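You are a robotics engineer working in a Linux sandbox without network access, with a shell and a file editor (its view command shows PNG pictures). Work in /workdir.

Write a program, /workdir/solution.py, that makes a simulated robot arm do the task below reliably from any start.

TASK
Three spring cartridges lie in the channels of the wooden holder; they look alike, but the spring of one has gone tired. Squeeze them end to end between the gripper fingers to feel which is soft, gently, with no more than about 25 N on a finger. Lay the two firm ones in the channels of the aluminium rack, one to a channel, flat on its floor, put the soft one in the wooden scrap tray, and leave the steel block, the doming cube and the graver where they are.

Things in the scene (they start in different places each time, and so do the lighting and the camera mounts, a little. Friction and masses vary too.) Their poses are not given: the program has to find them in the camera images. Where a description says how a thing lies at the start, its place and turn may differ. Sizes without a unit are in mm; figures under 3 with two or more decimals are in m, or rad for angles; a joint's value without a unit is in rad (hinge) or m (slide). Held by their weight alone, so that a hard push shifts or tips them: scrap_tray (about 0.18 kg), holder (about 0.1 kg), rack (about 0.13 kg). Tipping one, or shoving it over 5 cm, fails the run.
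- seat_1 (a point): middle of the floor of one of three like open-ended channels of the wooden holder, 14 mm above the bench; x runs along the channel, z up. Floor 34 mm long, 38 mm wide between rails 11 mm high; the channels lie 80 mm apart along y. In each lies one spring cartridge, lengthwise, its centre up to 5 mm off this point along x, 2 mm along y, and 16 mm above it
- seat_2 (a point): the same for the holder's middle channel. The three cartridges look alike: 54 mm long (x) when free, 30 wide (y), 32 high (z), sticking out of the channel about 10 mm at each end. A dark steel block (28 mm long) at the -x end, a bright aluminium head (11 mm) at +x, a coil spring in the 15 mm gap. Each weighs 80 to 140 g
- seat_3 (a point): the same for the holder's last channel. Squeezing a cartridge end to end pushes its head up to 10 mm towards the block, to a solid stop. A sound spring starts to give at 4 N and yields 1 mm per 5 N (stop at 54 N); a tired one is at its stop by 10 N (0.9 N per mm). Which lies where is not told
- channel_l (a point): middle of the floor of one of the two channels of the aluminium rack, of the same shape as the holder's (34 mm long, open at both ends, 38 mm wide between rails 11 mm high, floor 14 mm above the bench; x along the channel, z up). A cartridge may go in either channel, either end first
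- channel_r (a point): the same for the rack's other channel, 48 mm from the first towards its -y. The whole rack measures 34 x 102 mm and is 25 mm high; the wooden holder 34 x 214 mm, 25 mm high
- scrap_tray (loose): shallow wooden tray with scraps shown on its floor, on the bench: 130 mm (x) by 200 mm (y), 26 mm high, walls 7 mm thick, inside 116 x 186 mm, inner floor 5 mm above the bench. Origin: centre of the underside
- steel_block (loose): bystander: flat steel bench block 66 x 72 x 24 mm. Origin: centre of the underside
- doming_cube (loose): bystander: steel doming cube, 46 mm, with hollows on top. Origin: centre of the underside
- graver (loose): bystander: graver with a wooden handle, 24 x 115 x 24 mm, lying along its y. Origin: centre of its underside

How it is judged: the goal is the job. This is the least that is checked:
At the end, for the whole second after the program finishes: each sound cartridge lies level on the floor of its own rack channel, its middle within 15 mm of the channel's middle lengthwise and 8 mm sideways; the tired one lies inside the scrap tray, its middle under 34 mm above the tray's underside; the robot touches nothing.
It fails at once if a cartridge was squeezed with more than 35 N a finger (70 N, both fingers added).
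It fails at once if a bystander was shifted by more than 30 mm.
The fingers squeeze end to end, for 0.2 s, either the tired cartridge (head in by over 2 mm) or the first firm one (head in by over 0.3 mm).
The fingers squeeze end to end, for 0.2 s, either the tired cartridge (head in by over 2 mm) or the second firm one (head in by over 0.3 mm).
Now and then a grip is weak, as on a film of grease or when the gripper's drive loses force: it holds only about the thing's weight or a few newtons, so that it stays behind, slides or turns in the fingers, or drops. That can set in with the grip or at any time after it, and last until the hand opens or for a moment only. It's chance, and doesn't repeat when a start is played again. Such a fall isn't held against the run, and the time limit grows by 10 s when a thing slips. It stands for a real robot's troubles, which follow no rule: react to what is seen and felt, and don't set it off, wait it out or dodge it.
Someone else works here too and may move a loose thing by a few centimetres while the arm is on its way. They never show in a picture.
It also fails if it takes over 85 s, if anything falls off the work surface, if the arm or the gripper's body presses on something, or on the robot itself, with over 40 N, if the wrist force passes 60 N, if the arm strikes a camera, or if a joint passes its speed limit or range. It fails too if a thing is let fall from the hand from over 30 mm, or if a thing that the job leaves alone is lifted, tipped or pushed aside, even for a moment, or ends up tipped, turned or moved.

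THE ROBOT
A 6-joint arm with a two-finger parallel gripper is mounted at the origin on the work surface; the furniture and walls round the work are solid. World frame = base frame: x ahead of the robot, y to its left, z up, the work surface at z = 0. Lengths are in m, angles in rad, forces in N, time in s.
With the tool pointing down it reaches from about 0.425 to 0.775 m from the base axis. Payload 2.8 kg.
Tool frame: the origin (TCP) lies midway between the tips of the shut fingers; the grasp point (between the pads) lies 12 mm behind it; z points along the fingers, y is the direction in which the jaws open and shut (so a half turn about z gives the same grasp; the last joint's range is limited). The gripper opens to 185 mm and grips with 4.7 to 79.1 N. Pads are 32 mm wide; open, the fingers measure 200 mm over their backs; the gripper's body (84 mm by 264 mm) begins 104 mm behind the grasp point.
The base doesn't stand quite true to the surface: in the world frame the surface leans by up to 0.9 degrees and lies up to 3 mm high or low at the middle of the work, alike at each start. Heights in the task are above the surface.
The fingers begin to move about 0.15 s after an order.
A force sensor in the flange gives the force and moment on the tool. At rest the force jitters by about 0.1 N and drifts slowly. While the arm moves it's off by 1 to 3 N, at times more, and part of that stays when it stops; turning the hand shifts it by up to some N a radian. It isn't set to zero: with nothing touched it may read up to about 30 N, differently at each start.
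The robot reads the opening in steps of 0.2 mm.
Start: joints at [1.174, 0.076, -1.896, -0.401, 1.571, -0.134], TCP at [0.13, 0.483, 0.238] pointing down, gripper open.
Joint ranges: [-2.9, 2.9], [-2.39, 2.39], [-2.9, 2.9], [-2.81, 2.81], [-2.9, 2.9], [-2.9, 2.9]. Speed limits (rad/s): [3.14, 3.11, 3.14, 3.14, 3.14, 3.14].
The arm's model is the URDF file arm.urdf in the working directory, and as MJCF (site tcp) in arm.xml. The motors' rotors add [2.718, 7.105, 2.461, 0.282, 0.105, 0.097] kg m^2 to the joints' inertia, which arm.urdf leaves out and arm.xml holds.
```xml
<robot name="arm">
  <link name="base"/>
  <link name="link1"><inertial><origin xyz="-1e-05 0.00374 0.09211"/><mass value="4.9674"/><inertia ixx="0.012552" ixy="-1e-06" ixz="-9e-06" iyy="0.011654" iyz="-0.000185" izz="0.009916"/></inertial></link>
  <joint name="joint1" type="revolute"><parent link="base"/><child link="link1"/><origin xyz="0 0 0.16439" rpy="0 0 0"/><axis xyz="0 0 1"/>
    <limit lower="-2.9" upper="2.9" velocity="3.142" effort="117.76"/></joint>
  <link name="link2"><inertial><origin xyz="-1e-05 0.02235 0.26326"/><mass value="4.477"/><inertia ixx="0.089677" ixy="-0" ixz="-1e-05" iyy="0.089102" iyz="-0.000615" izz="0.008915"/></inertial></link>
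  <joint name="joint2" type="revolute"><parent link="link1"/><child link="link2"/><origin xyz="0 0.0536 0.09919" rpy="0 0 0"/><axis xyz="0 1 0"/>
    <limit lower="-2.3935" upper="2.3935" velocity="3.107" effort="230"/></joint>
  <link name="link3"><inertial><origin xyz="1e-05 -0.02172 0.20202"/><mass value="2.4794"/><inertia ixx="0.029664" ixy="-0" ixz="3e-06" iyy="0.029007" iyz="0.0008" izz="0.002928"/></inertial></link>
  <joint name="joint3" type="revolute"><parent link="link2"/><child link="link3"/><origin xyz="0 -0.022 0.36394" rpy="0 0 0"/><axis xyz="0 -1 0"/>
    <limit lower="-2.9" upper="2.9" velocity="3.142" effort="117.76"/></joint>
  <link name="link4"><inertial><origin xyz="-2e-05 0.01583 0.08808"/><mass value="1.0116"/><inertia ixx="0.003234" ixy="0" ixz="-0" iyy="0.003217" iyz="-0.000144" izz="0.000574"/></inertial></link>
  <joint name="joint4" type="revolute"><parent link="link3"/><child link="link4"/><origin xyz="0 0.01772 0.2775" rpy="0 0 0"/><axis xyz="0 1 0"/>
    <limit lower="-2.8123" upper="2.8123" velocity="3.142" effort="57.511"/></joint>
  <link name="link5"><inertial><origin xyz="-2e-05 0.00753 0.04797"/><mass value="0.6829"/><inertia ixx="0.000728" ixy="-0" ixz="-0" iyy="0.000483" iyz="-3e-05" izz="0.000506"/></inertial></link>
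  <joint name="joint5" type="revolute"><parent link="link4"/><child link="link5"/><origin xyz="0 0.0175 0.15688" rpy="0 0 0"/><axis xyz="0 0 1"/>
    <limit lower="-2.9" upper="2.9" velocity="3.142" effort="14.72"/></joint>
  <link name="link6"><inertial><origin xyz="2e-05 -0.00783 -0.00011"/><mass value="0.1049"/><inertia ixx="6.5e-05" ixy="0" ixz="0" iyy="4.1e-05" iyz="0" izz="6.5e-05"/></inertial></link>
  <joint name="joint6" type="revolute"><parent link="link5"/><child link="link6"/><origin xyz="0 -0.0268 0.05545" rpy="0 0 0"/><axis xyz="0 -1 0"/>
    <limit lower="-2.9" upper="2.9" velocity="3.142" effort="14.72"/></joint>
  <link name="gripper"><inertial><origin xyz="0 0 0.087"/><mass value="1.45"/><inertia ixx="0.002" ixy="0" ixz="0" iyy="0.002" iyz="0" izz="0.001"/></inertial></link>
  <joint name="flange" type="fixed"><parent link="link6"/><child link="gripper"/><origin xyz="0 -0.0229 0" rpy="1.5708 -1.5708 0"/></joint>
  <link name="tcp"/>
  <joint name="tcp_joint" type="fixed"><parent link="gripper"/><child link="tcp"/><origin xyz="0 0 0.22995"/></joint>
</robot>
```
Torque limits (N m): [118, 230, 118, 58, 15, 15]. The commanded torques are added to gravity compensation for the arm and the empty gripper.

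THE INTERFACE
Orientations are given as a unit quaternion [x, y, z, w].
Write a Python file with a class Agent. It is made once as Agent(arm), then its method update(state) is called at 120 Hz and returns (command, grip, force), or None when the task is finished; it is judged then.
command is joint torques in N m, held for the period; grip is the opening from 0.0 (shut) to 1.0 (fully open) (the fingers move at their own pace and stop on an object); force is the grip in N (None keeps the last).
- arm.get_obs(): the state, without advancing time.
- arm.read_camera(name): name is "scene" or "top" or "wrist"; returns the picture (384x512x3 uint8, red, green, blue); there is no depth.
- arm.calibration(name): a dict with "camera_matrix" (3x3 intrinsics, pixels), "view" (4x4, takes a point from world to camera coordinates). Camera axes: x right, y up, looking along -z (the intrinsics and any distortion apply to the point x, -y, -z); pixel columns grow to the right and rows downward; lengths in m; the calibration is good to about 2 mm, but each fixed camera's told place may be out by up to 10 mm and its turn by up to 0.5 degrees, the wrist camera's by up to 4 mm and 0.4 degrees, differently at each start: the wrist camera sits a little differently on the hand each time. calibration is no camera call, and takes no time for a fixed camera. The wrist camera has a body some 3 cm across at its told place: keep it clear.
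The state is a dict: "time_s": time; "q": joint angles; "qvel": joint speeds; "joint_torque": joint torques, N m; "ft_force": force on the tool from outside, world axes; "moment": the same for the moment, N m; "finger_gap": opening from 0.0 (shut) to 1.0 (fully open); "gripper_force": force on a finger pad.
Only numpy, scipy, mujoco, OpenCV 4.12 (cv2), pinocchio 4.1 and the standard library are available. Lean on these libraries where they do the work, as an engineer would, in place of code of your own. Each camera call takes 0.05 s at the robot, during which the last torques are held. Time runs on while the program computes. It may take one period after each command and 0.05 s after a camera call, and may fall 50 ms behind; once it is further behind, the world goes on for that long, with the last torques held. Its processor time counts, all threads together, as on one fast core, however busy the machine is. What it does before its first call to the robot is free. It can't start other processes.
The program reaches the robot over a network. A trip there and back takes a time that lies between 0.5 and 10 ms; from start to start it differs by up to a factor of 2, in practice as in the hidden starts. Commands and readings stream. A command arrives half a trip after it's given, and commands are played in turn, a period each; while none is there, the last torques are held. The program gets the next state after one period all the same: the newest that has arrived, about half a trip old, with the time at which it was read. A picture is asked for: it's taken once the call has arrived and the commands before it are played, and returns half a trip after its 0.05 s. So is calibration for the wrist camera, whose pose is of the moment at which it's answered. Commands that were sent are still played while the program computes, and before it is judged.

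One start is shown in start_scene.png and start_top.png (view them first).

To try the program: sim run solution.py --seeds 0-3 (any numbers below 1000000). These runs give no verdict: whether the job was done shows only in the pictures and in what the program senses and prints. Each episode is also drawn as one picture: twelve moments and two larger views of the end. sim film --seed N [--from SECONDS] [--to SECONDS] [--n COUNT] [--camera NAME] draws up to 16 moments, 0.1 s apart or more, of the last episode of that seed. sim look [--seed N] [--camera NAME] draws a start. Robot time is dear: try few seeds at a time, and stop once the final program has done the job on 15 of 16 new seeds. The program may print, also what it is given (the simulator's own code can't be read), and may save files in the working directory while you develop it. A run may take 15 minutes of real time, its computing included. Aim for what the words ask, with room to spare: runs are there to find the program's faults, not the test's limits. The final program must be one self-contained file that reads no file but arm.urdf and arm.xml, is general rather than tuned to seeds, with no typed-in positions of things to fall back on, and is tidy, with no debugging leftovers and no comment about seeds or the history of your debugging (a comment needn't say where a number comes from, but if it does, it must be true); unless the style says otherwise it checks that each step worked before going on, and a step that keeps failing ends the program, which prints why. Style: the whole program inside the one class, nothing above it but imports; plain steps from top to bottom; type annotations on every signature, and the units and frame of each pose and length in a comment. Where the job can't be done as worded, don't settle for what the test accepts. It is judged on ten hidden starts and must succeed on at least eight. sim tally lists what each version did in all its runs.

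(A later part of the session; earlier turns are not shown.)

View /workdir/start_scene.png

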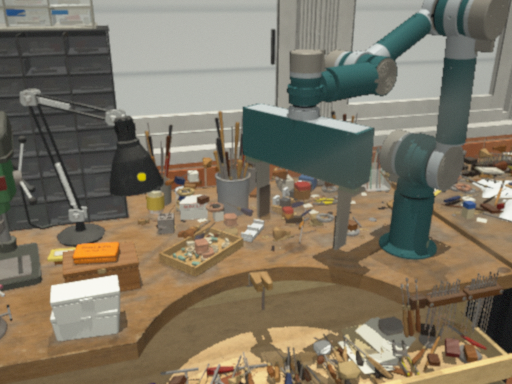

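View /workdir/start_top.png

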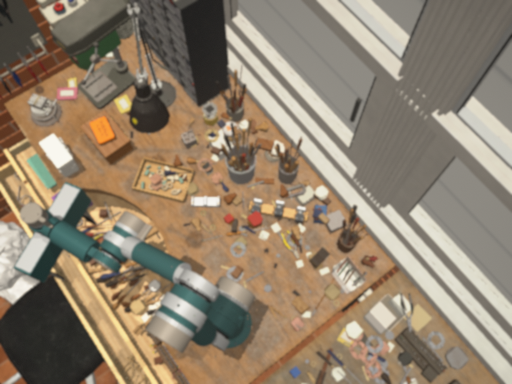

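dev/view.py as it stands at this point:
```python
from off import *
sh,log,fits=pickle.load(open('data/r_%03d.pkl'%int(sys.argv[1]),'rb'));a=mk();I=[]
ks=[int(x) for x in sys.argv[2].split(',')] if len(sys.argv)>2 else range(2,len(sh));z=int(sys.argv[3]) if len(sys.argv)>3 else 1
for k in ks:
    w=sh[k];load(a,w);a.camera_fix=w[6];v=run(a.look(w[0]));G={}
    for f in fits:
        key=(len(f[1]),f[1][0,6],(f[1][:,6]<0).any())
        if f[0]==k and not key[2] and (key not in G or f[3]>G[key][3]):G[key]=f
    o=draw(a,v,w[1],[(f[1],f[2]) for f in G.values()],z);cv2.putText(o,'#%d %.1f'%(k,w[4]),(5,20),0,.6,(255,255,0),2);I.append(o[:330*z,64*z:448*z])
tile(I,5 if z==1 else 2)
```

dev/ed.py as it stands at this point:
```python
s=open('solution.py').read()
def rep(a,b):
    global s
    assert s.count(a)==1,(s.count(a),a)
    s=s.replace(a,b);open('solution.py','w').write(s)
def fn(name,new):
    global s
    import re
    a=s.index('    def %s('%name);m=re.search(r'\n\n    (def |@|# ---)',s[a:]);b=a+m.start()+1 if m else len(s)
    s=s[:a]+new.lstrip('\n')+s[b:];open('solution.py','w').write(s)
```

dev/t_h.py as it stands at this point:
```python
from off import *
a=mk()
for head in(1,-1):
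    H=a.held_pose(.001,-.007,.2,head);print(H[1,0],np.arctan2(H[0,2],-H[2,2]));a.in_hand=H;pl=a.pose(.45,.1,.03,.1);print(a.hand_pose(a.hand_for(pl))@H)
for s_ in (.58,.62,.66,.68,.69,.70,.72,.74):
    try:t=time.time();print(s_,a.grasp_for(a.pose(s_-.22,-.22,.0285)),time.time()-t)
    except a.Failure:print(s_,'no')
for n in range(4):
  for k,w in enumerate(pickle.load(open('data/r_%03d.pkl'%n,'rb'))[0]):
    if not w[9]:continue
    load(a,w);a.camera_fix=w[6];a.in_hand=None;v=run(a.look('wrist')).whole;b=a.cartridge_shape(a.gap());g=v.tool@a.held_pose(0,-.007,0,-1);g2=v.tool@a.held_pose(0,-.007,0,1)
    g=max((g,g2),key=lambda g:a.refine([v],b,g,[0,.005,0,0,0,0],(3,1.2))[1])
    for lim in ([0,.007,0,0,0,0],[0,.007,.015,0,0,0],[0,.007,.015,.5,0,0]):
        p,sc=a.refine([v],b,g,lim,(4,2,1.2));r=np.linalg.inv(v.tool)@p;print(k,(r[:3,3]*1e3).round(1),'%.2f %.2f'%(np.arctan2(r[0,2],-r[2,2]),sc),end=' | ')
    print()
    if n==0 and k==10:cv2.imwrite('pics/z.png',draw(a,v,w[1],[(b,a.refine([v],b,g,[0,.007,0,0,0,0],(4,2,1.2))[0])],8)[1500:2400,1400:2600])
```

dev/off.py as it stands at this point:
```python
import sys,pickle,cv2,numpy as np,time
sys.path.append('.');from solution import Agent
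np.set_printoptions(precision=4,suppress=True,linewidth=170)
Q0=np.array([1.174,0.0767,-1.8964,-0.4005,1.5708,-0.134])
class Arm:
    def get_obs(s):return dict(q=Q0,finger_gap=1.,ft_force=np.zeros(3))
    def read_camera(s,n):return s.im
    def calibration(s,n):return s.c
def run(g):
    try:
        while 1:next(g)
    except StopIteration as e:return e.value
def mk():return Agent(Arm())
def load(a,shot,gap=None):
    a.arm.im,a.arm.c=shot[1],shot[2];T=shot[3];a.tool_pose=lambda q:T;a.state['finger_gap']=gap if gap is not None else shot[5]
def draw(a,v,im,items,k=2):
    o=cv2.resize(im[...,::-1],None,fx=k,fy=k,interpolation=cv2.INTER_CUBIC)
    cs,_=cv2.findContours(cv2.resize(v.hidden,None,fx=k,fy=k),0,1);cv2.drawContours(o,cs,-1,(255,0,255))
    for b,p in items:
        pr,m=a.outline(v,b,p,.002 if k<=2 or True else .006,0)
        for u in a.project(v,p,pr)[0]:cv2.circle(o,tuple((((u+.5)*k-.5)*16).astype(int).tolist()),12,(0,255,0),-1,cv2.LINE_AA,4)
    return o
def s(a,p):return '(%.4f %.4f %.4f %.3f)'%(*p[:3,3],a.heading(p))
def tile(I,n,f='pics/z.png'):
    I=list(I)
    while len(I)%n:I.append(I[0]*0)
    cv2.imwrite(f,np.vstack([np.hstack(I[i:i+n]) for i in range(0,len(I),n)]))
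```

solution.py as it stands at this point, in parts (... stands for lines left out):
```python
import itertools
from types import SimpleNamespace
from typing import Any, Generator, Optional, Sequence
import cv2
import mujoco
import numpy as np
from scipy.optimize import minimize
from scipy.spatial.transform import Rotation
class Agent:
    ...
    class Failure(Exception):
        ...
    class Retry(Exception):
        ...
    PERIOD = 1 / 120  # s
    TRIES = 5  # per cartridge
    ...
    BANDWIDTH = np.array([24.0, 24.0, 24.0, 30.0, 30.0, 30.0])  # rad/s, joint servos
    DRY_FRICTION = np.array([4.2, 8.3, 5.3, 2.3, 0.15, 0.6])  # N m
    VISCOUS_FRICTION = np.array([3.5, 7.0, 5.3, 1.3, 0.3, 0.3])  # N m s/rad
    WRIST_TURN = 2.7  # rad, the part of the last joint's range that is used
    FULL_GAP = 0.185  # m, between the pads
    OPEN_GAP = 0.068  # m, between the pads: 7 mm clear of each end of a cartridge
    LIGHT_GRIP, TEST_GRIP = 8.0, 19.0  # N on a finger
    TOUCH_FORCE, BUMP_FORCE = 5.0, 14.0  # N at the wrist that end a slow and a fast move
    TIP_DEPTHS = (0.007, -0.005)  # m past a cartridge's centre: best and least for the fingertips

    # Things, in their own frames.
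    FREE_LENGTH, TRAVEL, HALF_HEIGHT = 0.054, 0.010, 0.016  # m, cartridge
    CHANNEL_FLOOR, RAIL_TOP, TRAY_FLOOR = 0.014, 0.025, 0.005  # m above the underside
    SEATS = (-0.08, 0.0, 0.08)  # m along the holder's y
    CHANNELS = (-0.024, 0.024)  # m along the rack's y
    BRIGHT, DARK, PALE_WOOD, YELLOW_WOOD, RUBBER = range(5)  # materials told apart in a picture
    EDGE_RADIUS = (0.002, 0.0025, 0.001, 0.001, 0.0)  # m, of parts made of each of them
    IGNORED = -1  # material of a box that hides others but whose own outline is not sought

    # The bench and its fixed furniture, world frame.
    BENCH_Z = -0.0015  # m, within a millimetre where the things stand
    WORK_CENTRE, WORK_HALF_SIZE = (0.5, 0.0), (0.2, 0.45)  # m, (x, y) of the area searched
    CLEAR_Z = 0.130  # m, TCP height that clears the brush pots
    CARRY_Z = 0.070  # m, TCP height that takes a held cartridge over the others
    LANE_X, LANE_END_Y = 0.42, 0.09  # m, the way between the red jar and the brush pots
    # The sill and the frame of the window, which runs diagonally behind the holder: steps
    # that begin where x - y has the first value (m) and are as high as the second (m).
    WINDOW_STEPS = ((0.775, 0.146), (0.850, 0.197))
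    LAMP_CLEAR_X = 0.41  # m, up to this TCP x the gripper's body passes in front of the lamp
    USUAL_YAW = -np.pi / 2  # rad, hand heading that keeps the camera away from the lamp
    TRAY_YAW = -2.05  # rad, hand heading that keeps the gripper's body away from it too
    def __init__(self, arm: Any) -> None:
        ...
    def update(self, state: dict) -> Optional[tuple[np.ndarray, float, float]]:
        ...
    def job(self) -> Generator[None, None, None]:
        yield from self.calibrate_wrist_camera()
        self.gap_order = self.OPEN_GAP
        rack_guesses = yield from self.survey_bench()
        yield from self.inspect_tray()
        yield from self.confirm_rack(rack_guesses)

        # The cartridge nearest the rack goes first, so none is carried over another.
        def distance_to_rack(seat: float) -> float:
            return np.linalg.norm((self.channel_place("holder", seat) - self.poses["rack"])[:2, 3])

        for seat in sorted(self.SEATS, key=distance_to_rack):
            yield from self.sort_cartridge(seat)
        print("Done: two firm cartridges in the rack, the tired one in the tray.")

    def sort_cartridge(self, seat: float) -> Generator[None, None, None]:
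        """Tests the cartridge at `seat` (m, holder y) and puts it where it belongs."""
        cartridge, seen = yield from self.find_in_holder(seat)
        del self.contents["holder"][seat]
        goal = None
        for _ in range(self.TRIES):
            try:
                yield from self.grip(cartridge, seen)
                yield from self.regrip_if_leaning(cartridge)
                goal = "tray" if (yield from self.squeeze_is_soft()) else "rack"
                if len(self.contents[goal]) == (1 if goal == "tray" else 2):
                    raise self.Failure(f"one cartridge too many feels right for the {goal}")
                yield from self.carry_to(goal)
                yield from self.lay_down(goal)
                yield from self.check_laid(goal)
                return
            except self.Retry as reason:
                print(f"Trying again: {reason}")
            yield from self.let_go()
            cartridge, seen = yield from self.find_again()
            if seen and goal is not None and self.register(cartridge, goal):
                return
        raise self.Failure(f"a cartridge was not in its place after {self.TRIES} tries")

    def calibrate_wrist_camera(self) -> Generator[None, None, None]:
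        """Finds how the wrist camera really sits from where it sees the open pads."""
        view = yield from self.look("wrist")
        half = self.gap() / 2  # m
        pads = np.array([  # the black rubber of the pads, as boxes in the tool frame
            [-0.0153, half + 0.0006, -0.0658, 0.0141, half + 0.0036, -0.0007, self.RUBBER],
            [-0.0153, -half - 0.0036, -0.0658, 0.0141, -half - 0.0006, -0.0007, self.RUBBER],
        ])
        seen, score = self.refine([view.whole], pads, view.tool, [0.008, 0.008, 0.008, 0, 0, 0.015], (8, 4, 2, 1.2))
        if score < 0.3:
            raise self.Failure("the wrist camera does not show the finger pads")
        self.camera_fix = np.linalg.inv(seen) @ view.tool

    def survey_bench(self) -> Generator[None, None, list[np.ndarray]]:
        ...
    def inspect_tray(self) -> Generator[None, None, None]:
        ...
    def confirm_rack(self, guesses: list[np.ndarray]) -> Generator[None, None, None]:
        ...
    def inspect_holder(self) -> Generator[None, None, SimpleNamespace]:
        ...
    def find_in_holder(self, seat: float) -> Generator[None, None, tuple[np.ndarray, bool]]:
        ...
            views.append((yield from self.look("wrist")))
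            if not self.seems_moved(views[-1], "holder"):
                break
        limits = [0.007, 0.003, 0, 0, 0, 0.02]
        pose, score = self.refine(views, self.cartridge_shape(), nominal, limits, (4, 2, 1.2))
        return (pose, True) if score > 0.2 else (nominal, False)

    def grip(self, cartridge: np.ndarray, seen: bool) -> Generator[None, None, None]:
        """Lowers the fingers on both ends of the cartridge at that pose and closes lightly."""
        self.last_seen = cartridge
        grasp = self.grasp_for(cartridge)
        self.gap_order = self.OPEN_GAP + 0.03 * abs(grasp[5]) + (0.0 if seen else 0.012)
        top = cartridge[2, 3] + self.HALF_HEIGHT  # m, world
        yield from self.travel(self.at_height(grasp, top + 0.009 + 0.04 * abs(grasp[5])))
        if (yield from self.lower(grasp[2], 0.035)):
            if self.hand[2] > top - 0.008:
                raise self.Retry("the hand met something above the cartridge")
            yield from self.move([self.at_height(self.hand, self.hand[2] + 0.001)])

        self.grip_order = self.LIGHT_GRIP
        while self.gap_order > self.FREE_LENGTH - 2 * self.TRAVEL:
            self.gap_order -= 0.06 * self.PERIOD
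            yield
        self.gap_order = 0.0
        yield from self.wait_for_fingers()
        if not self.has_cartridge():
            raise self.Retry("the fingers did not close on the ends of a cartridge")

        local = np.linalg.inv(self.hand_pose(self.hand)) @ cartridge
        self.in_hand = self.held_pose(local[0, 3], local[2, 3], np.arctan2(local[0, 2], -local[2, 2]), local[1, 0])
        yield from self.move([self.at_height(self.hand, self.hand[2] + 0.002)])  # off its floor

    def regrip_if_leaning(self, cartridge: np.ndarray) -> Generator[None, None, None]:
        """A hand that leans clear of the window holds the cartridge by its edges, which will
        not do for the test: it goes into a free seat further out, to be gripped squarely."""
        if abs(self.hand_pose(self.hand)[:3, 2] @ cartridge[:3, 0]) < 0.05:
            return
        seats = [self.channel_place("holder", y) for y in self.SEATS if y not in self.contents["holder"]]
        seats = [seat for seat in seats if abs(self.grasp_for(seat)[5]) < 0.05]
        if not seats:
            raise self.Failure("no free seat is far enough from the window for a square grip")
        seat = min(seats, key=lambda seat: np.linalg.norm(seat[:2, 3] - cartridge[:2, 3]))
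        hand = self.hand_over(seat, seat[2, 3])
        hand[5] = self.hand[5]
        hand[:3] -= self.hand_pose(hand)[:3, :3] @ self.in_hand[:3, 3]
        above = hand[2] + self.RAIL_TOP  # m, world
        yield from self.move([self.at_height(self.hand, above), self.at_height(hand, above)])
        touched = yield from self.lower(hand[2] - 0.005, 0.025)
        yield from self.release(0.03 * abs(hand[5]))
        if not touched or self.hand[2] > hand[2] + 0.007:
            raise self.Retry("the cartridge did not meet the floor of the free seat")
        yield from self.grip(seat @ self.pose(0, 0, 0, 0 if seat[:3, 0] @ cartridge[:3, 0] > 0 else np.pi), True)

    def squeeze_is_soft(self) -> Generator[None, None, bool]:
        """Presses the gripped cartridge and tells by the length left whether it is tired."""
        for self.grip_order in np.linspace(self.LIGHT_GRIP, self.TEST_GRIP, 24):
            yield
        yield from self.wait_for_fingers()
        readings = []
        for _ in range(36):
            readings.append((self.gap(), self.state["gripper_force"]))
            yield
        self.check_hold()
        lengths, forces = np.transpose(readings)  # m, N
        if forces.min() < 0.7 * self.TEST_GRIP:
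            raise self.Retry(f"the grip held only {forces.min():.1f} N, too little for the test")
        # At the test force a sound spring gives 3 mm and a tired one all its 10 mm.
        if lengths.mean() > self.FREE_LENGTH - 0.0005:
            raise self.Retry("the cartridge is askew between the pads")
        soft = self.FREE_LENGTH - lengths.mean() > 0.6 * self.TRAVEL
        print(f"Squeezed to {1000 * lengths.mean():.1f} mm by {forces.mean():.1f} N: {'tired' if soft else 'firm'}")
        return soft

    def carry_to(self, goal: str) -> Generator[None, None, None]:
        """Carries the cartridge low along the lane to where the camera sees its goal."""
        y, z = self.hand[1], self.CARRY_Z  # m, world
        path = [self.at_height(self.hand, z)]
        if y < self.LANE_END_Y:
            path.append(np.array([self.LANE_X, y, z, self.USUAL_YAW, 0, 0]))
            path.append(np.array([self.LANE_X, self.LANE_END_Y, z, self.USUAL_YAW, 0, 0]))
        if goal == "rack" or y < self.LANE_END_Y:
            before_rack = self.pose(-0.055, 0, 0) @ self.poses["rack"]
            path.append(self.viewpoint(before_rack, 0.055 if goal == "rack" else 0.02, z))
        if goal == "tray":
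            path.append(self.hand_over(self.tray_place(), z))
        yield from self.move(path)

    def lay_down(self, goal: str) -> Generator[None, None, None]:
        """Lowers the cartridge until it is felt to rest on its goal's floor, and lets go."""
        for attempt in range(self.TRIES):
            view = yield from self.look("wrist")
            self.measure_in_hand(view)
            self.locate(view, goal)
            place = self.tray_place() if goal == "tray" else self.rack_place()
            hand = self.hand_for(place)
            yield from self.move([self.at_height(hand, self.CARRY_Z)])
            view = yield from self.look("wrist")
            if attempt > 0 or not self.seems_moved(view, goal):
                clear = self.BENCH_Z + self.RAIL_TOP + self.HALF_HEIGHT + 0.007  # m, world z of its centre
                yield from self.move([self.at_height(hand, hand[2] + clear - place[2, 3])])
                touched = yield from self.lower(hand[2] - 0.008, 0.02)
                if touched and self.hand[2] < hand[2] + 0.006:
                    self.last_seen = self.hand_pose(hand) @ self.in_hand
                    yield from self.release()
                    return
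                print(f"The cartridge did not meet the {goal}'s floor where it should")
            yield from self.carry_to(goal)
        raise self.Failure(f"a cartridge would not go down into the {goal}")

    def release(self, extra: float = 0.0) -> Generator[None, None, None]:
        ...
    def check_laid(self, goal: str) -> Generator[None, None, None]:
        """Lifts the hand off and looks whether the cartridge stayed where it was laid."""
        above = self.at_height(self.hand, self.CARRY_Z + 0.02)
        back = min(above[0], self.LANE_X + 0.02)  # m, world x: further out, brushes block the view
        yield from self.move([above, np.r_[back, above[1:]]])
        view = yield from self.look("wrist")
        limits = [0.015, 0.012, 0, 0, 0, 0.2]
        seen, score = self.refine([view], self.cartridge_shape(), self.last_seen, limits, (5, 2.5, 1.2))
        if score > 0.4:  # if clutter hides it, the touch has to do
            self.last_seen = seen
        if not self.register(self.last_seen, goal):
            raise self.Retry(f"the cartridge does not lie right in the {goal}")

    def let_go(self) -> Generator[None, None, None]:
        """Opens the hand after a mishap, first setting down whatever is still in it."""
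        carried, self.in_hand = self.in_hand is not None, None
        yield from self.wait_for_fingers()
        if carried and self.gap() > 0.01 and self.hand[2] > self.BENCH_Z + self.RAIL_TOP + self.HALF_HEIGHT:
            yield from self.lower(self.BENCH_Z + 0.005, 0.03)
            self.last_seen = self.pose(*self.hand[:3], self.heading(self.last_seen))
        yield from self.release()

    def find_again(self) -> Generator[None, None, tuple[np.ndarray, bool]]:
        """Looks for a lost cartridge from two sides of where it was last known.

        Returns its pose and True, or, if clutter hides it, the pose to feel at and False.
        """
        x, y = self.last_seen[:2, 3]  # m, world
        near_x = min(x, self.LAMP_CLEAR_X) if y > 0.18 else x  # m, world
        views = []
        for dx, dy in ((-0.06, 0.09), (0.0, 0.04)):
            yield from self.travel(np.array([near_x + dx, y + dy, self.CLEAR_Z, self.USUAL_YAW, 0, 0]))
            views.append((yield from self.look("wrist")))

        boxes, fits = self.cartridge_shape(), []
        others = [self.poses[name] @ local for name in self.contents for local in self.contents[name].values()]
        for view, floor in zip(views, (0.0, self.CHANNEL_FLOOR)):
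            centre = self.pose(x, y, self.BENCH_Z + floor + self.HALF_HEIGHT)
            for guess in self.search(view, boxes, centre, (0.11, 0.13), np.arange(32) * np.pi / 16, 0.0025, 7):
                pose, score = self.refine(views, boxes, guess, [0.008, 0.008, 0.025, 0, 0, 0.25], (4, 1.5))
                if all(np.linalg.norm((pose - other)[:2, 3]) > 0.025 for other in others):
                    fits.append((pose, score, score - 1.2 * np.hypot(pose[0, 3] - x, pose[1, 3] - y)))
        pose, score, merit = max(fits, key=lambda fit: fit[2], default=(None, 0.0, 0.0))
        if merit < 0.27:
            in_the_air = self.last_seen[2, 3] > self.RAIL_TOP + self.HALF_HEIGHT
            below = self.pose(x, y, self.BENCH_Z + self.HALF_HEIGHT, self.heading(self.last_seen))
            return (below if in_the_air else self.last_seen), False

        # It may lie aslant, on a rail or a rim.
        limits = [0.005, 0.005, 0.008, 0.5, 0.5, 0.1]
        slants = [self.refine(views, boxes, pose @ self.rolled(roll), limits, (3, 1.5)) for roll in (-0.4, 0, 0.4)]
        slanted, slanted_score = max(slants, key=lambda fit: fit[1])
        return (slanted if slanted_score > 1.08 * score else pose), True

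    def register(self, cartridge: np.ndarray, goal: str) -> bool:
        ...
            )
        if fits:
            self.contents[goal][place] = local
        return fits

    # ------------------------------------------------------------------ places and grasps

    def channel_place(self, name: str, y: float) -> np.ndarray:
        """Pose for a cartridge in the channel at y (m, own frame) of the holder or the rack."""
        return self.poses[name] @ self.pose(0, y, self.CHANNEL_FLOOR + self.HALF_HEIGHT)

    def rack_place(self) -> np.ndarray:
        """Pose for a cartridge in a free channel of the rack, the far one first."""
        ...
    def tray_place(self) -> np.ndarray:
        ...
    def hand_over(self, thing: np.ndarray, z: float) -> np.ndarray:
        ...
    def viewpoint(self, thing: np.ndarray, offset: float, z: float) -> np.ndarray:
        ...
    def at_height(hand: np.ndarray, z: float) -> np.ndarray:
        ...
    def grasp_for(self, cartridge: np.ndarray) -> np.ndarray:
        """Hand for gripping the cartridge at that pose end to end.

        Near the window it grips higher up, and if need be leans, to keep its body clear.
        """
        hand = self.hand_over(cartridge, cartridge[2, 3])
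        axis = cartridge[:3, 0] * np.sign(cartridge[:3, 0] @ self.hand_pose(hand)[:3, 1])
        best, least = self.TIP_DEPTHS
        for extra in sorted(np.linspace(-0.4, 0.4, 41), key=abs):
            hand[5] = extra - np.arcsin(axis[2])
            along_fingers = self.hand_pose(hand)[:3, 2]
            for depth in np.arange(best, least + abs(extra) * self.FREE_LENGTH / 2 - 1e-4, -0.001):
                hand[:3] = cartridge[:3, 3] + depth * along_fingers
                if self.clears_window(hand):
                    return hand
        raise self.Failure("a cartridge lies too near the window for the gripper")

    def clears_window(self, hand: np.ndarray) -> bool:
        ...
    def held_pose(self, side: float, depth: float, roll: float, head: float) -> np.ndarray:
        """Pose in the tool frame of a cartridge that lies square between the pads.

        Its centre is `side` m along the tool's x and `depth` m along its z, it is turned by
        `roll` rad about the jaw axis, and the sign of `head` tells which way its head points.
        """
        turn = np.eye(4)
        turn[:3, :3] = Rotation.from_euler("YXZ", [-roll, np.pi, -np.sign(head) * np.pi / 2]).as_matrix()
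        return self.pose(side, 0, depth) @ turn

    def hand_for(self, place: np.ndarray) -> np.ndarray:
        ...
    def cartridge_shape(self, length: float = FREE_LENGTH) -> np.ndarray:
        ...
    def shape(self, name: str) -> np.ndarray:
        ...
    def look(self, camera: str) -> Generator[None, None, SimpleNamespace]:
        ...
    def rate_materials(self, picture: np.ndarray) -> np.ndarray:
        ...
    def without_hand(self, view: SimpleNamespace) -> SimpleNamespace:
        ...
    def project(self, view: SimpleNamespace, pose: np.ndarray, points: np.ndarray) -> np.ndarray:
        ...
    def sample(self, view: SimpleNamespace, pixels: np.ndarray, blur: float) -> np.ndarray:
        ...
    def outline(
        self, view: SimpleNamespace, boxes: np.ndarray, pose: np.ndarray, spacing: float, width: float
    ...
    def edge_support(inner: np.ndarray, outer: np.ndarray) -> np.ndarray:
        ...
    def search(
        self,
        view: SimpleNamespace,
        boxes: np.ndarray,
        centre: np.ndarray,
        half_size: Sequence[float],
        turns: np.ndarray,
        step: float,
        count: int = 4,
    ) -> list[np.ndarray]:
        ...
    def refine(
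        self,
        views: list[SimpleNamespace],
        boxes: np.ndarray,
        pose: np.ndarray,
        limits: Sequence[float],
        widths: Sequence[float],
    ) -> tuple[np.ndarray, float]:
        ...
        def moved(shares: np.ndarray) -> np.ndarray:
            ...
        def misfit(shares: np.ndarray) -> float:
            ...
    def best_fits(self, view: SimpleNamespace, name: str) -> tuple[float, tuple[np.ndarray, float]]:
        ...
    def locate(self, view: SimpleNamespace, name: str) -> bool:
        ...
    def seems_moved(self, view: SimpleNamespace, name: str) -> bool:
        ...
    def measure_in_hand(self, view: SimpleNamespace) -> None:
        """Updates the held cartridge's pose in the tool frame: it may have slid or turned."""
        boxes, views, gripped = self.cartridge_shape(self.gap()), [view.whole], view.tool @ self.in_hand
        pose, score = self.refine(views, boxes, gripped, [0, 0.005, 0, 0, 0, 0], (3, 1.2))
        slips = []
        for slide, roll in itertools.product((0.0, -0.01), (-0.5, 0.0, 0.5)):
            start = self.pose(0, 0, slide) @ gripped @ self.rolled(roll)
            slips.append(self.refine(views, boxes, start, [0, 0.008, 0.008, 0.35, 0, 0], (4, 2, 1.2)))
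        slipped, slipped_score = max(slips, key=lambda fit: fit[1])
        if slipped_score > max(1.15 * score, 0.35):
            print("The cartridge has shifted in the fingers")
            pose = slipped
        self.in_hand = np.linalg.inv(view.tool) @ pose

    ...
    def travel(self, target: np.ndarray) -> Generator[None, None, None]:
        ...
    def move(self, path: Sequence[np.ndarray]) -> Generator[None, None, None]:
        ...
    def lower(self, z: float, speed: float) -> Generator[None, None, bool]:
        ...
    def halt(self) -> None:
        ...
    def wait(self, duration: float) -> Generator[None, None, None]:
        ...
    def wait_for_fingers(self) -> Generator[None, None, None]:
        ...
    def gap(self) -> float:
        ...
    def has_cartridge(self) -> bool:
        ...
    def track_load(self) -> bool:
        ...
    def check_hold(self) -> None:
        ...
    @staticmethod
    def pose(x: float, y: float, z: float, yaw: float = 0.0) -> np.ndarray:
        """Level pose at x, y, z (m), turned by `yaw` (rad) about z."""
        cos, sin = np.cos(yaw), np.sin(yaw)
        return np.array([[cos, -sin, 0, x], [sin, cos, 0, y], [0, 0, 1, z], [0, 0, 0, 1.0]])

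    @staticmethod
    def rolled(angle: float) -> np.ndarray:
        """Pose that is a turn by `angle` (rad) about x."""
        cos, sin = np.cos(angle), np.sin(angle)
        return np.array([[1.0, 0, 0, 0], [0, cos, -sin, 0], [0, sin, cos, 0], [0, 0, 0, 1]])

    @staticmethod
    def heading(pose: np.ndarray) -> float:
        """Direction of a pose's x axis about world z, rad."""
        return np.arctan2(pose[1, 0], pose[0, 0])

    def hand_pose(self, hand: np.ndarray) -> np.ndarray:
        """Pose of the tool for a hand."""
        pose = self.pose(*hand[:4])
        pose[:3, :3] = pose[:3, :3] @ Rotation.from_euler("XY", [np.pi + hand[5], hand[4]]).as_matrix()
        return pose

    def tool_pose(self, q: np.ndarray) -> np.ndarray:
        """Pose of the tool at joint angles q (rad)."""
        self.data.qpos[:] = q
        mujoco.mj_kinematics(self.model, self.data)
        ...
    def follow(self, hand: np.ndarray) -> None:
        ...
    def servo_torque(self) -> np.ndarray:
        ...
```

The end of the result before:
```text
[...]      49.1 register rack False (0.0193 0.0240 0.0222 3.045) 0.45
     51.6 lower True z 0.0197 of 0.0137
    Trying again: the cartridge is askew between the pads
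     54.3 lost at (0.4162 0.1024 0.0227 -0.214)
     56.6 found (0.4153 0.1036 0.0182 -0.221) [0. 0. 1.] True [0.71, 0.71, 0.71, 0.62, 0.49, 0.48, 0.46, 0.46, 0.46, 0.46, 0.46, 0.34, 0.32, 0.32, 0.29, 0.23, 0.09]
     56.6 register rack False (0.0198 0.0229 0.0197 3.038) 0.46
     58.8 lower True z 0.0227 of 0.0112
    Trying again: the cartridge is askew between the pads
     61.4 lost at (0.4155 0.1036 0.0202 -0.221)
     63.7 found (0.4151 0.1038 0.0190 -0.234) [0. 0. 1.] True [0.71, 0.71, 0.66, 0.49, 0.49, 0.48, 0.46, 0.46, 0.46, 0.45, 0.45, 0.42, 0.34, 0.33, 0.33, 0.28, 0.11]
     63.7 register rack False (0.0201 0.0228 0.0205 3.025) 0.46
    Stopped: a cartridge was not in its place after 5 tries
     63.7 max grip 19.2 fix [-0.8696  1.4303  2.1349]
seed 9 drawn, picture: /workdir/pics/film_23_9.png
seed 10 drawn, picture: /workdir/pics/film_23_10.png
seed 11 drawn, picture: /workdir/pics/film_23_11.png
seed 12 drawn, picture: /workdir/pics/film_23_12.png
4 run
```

```bash
cd /workdir; python dev/view.py 2409 12,13,14,15,16,21 2; cp pics/z.png pics/z2.png;python dev/view.py 7497 6,7,8,9 2
```

View /workdir/pics/z2.png

View /workdir/pics/z.png

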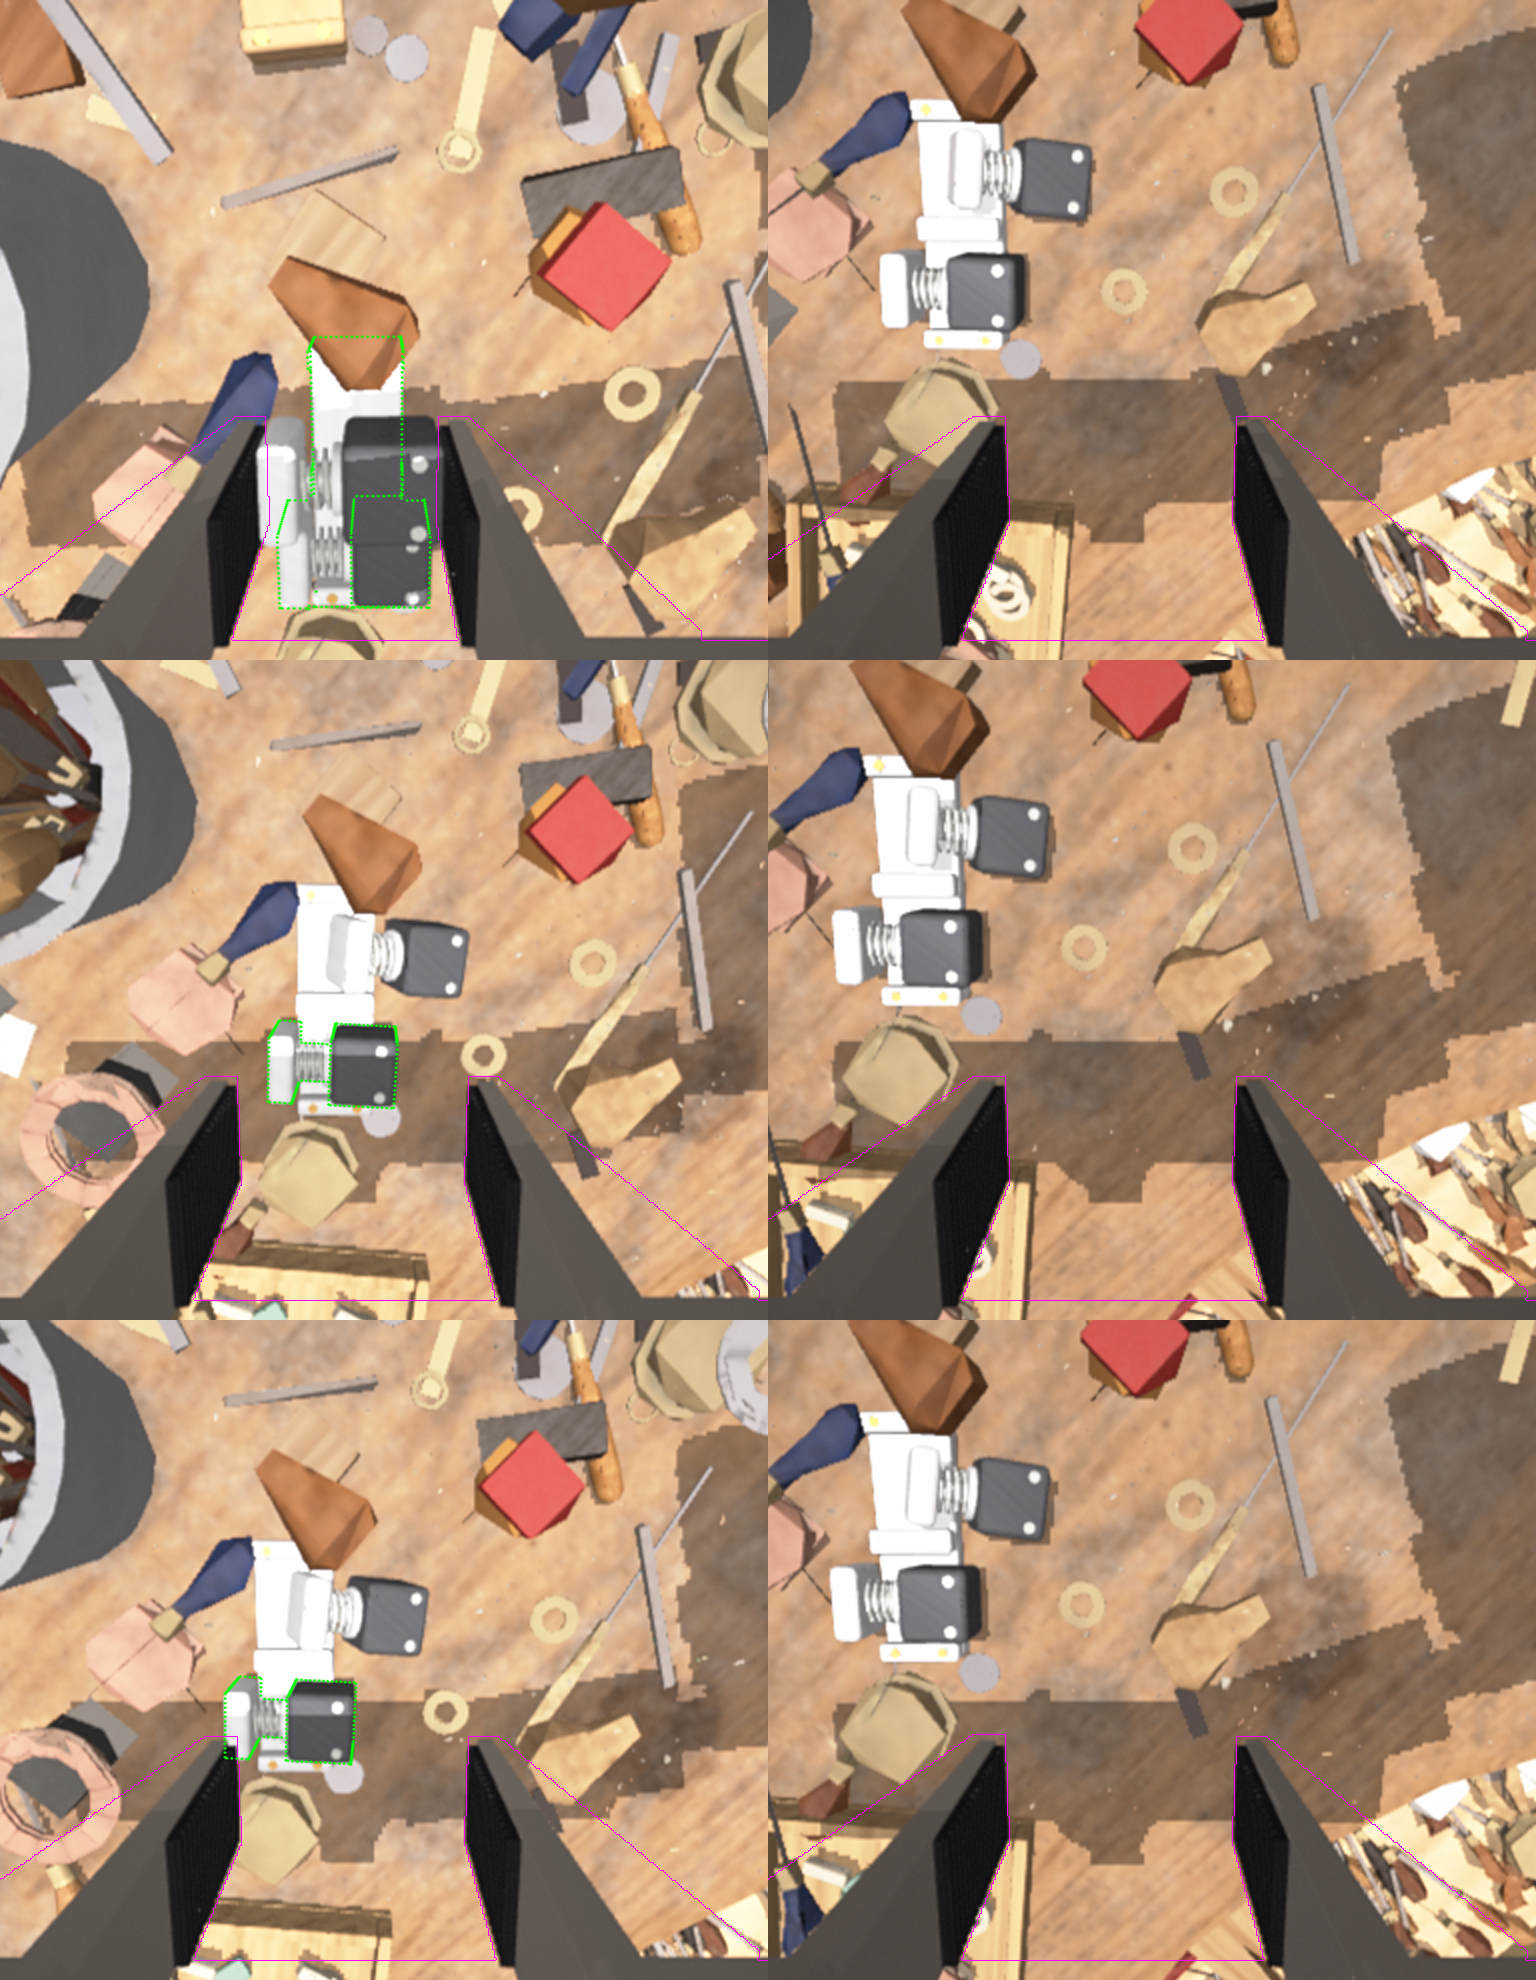

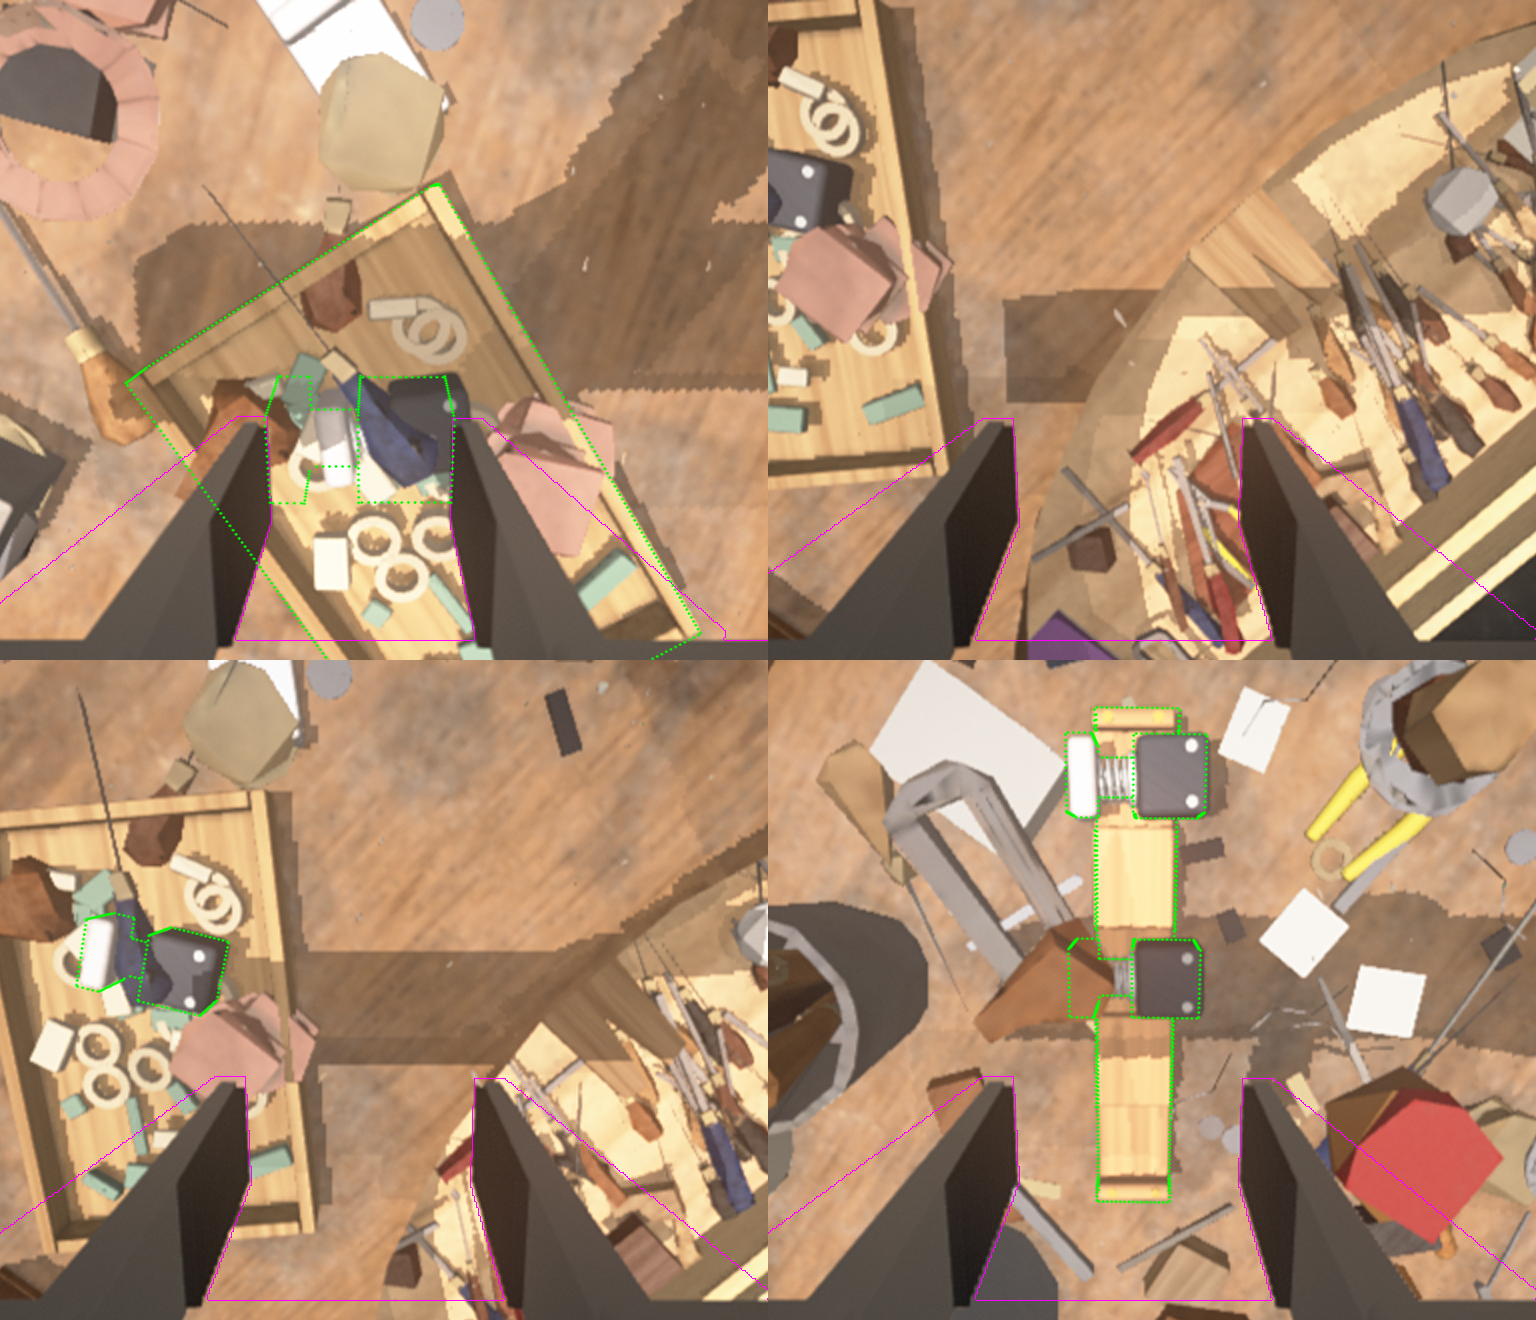

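```bash
cd /workdir; cat > dev/e6.py <<'E'
from ed import *
import ed
t=ed.s;a=t.index("    def regrip_if_leaning(");b=t.index("    def squeeze_is_soft",a);ed.s=t[:a]+t[b:]
fn('sort_cartridge','''
    def sort_cartridge(self, seat: float) -> Generator[None, None, None]:
        """Tests the cartridge at `seat` (m, holder y) and puts it where it belongs."""
        cartridge, seen = yield from self.find_in_holder(seat)
        del self.contents["holder"][seat]
        goal = None
        for attempt in range(self.TRIES):
            try:
                square = yield from self.grip(cartridge, sure=seen and attempt == 0)
                length = yield from self.squeeze()
                # Held askew a cartridge seems longer, never shorter: only "firm" needs doubting.
                if length < self.TIRED_BELOW:
                    goal = "tray"
                elif square and goal != "tray" and self.FIRM_RANGE[0] < length < self.FIRM_RANGE[1]:
                    goal = "rack"
                else:
                    yield from self.set_down_on_bench()
                    raise self.Retry("the cartridge was askew between the pads")
                if len(self.contents[goal]) == (1 if goal == "tray" else 2):
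                    raise self.Failure(f"one cartridge too many feels right for the {goal}")
                yield from self.carry_to(goal)
                yield from self.lay_down(goal)
                yield from self.check_laid(goal)
                return
            except self.Retry as reason:
                print(f"Trying again: {reason}")
            yield from self.let_go()
            cartridge, seen = yield from self.find_again()
            if seen and goal is not None and self.register(cartridge, goal):
                return
        raise self.Failure(f"a cartridge was not in its place after {self.TRIES} tries")
''')
rep('''    def grip(self, cartridge: np.ndarray, seen: bool) -> Generator[None, None, None]:
        """Lowers the fingers on both ends of the cartridge at that pose and closes lightly."""
''','''    def grip(self, cartridge: np.ndarray, sure: bool) -> Generator[None, None, bool]:
        """Closes lightly on the ends of the cartridge at that pose; True if square to them.

        Unless `sure` of the pose, the fingers come down wider apart.
        """
''')
rep('''        self.gap_order = self.OPEN_GAP + 0.03 * abs(grasp[5]) + (0.0 if seen else 0.012)
        top = cartridge[2, 3] + self.HALF_HEIGHT  # m, world
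''','''        slant = abs(self.hand_pose(grasp)[:3, 2] @ cartridge[:3, 0])  # sine, of pads to end faces
        self.gap_order = self.OPEN_GAP + 0.025 * slant + (0.0 if sure else 0.010)
        top = cartridge[2, 3] + self.HALF_HEIGHT  # m, world
''')
rep("top + 0.009 + 0.04 * abs(grasp[5])","top + 0.009 + 0.04 * slant")
rep("# off its floor\n","# off its floor\n        return slant < 0.07\n")
fn('squeeze_is_soft','''
    def squeeze(self) -> Generator[None, None, float]:
        """Presses the gripped cartridge with the test force; returns its length then, m."""
        for self.grip_order in np.linspace(self.LIGHT_GRIP, self.TEST_GRIP, 24):
            yield
        yield from self.wait_for_fingers()
        readings = []
        for _ in range(36):
            readings.append((self.gap(), self.state["gripper_force"]))
            yield
        self.check_hold()
        lengths, forces = np.transpose(readings)  # m, N
        if forces.min() < 0.85 * self.TEST_GRIP:
            raise self.Retry(f"the grip held only {forces.min():.1f} N, too little for the test")
        print(f"Squeezed to {1000 * lengths.mean():.1f} mm by {forces.mean():.1f} N")
        return lengths.mean()

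    def set_down_on_bench(self) -> Generator[None, None, None]:
        """Rests the held cartridge on the bench before the rack, where it will lie flat."""
        x, y = self.poses["rack"][:2, 3]  # m, world
        spot = np.array([min(x - 0.08, self.LANE_X), max(y, self.IN_REACH_Y), self.CARRY_Z, self.USUAL_YAW, 0, 0])
        yield from self.move([*self.lane(), spot, self.at_height(spot, self.BENCH_Z + 0.045)])
        yield from self.lower(self.BENCH_Z + 0.004, 0.03)
        yield from self.release(self.OPEN_GAP + 0.010)
''')
fn('carry_to','''
    def carry_to(self, goal: str) -> Generator[None, None, None]:
        """Carries the cartridge low, past the front of the rack, to where its goal is in view."""
        before_rack = self.pose(-0.055, 0, 0) @ self.poses["rack"]
        path = [*self.lane(), self.viewpoint(before_rack, 0.055 if goal == "rack" else 0.02, self.CARRY_Z)]
        if goal == "tray":
            path.append(self.hand_over(self.tray_place(), self.CARRY_Z))
        yield from self.move(path)
''')
rep('''    def channel_place(''','''    def lane(self) -> list[np.ndarray]:
        """Hands that lift the load and, from the holder's side, take it past the pots."""
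        path = [self.at_height(self.hand, self.CARRY_Z)]
        if self.hand[1] < self.LANE_END_Y:
            path += [np.array([self.LANE_X, y, self.CARRY_Z, self.USUAL_YAW, 0, 0]) for y in (self.hand[1], self.LANE_END_Y)]
        return path

    def channel_place(''')
rep("LANE_X, LANE_END_Y = 0.42, 0.09  # m, the way between the red jar and the brush pots","LANE_X, LANE_END_Y = 0.42, 0.01  # m, the way between the red jar and the brush pots\n    IN_REACH_Y = 0.15  # m, from this y on the bench before the rack is not too near the base")
rep("    TOUCH_FORCE,","""    # At the test force a tired cartridge is at its stop, 44 mm long, and a sound one 51 mm.
    TIRED_BELOW, FIRM_RANGE = 0.0485, (0.0497, 0.0522)  # m
    TOUCH_FORCE,""")
fn('release','''
    def release(self, gap: float) -> Generator[None, None, None]:
        """Opens the fingers to `gap` (m)."""
        self.in_hand, self.gap_order = None, gap
        for _ in range(240):
            yield
            if self.gap() > gap - 0.001:
                return
        raise self.Failure("the fingers do not open")
''')
rep('''                    yield from self.release()
''','''                    yield from self.release(self.FREE_LENGTH + 0.008)
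''')
rep('''        yield from self.release()
''','''        yield from self.release(max(self.gap_order, self.OPEN_GAP))
''')
rep("if touched and self.hand[2] < hand[2] + 0.006:","if touched and self.hand[2] < hand[2] + (0.012 if goal == \"tray\" else 0.006):")
rep('''        yield from self.move([above, np.r_[back, above[1:]]])
''','''        yield from self.move([above, np.r_[back, above[1:]]])
        self.gap_order = self.OPEN_GAP
''')
rep('''        axis = cartridge[:3, 0] * np.sign(cartridge[:3, 0] @ self.hand_pose(hand)[:3, 1])
''','')
rep('''        for extra in sorted(np.linspace(-0.4, 0.4, 41), key=abs):
            hand[5] = extra - np.arcsin(axis[2])
''','''        for lean in sorted(np.linspace(-0.4, 0.4, 41), key=abs):
            hand[5] = lean
''')
rep("abs(extra) * self.FREE","abs(lean) * self.FREE")
rep("((-0.06, 0.09), (0.0, 0.04))","((-0.035, 0.10), (0.0, 0.035))")
rep('''        limits = [0.005, 0.005, 0.008, 0.5, 0.5, 0.1]
        slants = [self.refine(views, boxes, pose @ self.rolled(roll), limits, (3, 1.5)) for roll in (-0.4, 0, 0.4)]
''','''        limits = [0.008, 0.008, 0.01, 0.35, 0.35, 0.15]
        starts = [pose @ self.turned(*turn) for turn in ((0, 0), (-0.45, 0), (0.45, 0), (0, -0.4), (0, 0.4))]
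        slants = [self.refine(views, boxes, start, limits, (4, 2.5, 1.5)) for start in starts]
''')
rep("@ self.rolled(roll)","@ self.turned(roll, 0.0)")
rep('''    def rolled(angle: float) -> np.ndarray:
        """Pose that is a turn by `angle` (rad) about x."""
        cos, sin = np.cos(angle), np.sin(angle)
        return np.array([[1.0, 0, 0, 0], [0, cos, -sin, 0], [0, sin, cos, 0], [0, 0, 0, 1]])
''','''    def turned(about_x: float, about_y: float) -> np.ndarray:
        """Pose that is a turn about x and then about the new y (rad)."""
        pose = np.eye(4)
        pose[:3, :3] = Rotation.from_euler("XY", [about_x, about_y]).as_matrix()
        return pose
''')
fn('hand_pose','''
    def hand_pose(self, hand: np.ndarray) -> np.ndarray:
        """Pose of the tool for a hand."""
        return self.pose(*hand[:4]) @ self.turned(np.pi + hand[5], hand[4])
''')
rep('''        turn = np.eye(4)
        turn[:3, :3] = Rotation.from_euler("YXZ", [-roll, np.pi, -np.sign(head) * np.pi / 2]).as_matrix()
        return self.pose(side, 0, depth) @ turn
''','''        return self.pose(side, 0, depth) @ self.turned(np.pi, roll) @ self.pose(0, 0, 0, -np.copysign(np.pi / 2, head))
''')
E
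python dev/e6.py; OMP_NUM_THREADS=1 python dev/t_h.py 2>&1| head -10; cat > dev/t_f.py <<'E'
from off import *
sh=pickle.load(open('data/r_2409.pkl','rb'))[0]
for k in (13,15,17,19,21):
    a=mk();w=sh[k];a.camera_fix=w[6];a.poses=w[7];a.contents=w[8];a.last_seen=w[10];it=iter((k,k+1));V=[]
    def tr(t):
        load(a,sh[next(it)]);yield
    a.travel=tr;t=time.time();p,sn=run(a.find_again());print(s(a,p),p[2,:3],sn,time.time()-t)
E
OMP_NUM_THREADS=1 python dev/t_f.py
```

```text
1.0 0.2
[[-0.995   0.0998  0.      0.45  ]
 [-0.0998 -0.995  -0.      0.1   ]
 [ 0.     -0.      1.      0.03  ]
 [ 0.      0.      0.      1.    ]]
-1.0 0.2
[[ 0.995  -0.0998  0.      0.45  ]
 [ 0.0998  0.995  -0.      0.1   ]
 [-0.      0.      1.      0.03  ]
 [ 0.      0.      0.      1.    ]]
(0.4165 0.1018 0.0183 -0.179) [0. 0. 1.] True 1.001213550567627
(0.4177 0.1022 0.0214 -0.186) [0.2785 0.0361 0.9598] True 1.1353740692138672
(0.4176 0.1029 0.0216 -0.199) [0.2792 0.034  0.9596] True 1.109161615371704
(0.4153 0.1039 0.0189 -0.228) [0.0556 0.0376 0.9977] True 1.0906474590301514
(0.4153 0.1042 0.0186 -0.238) [0.0599 0.0395 0.9974] True 1.0472121238708496
```

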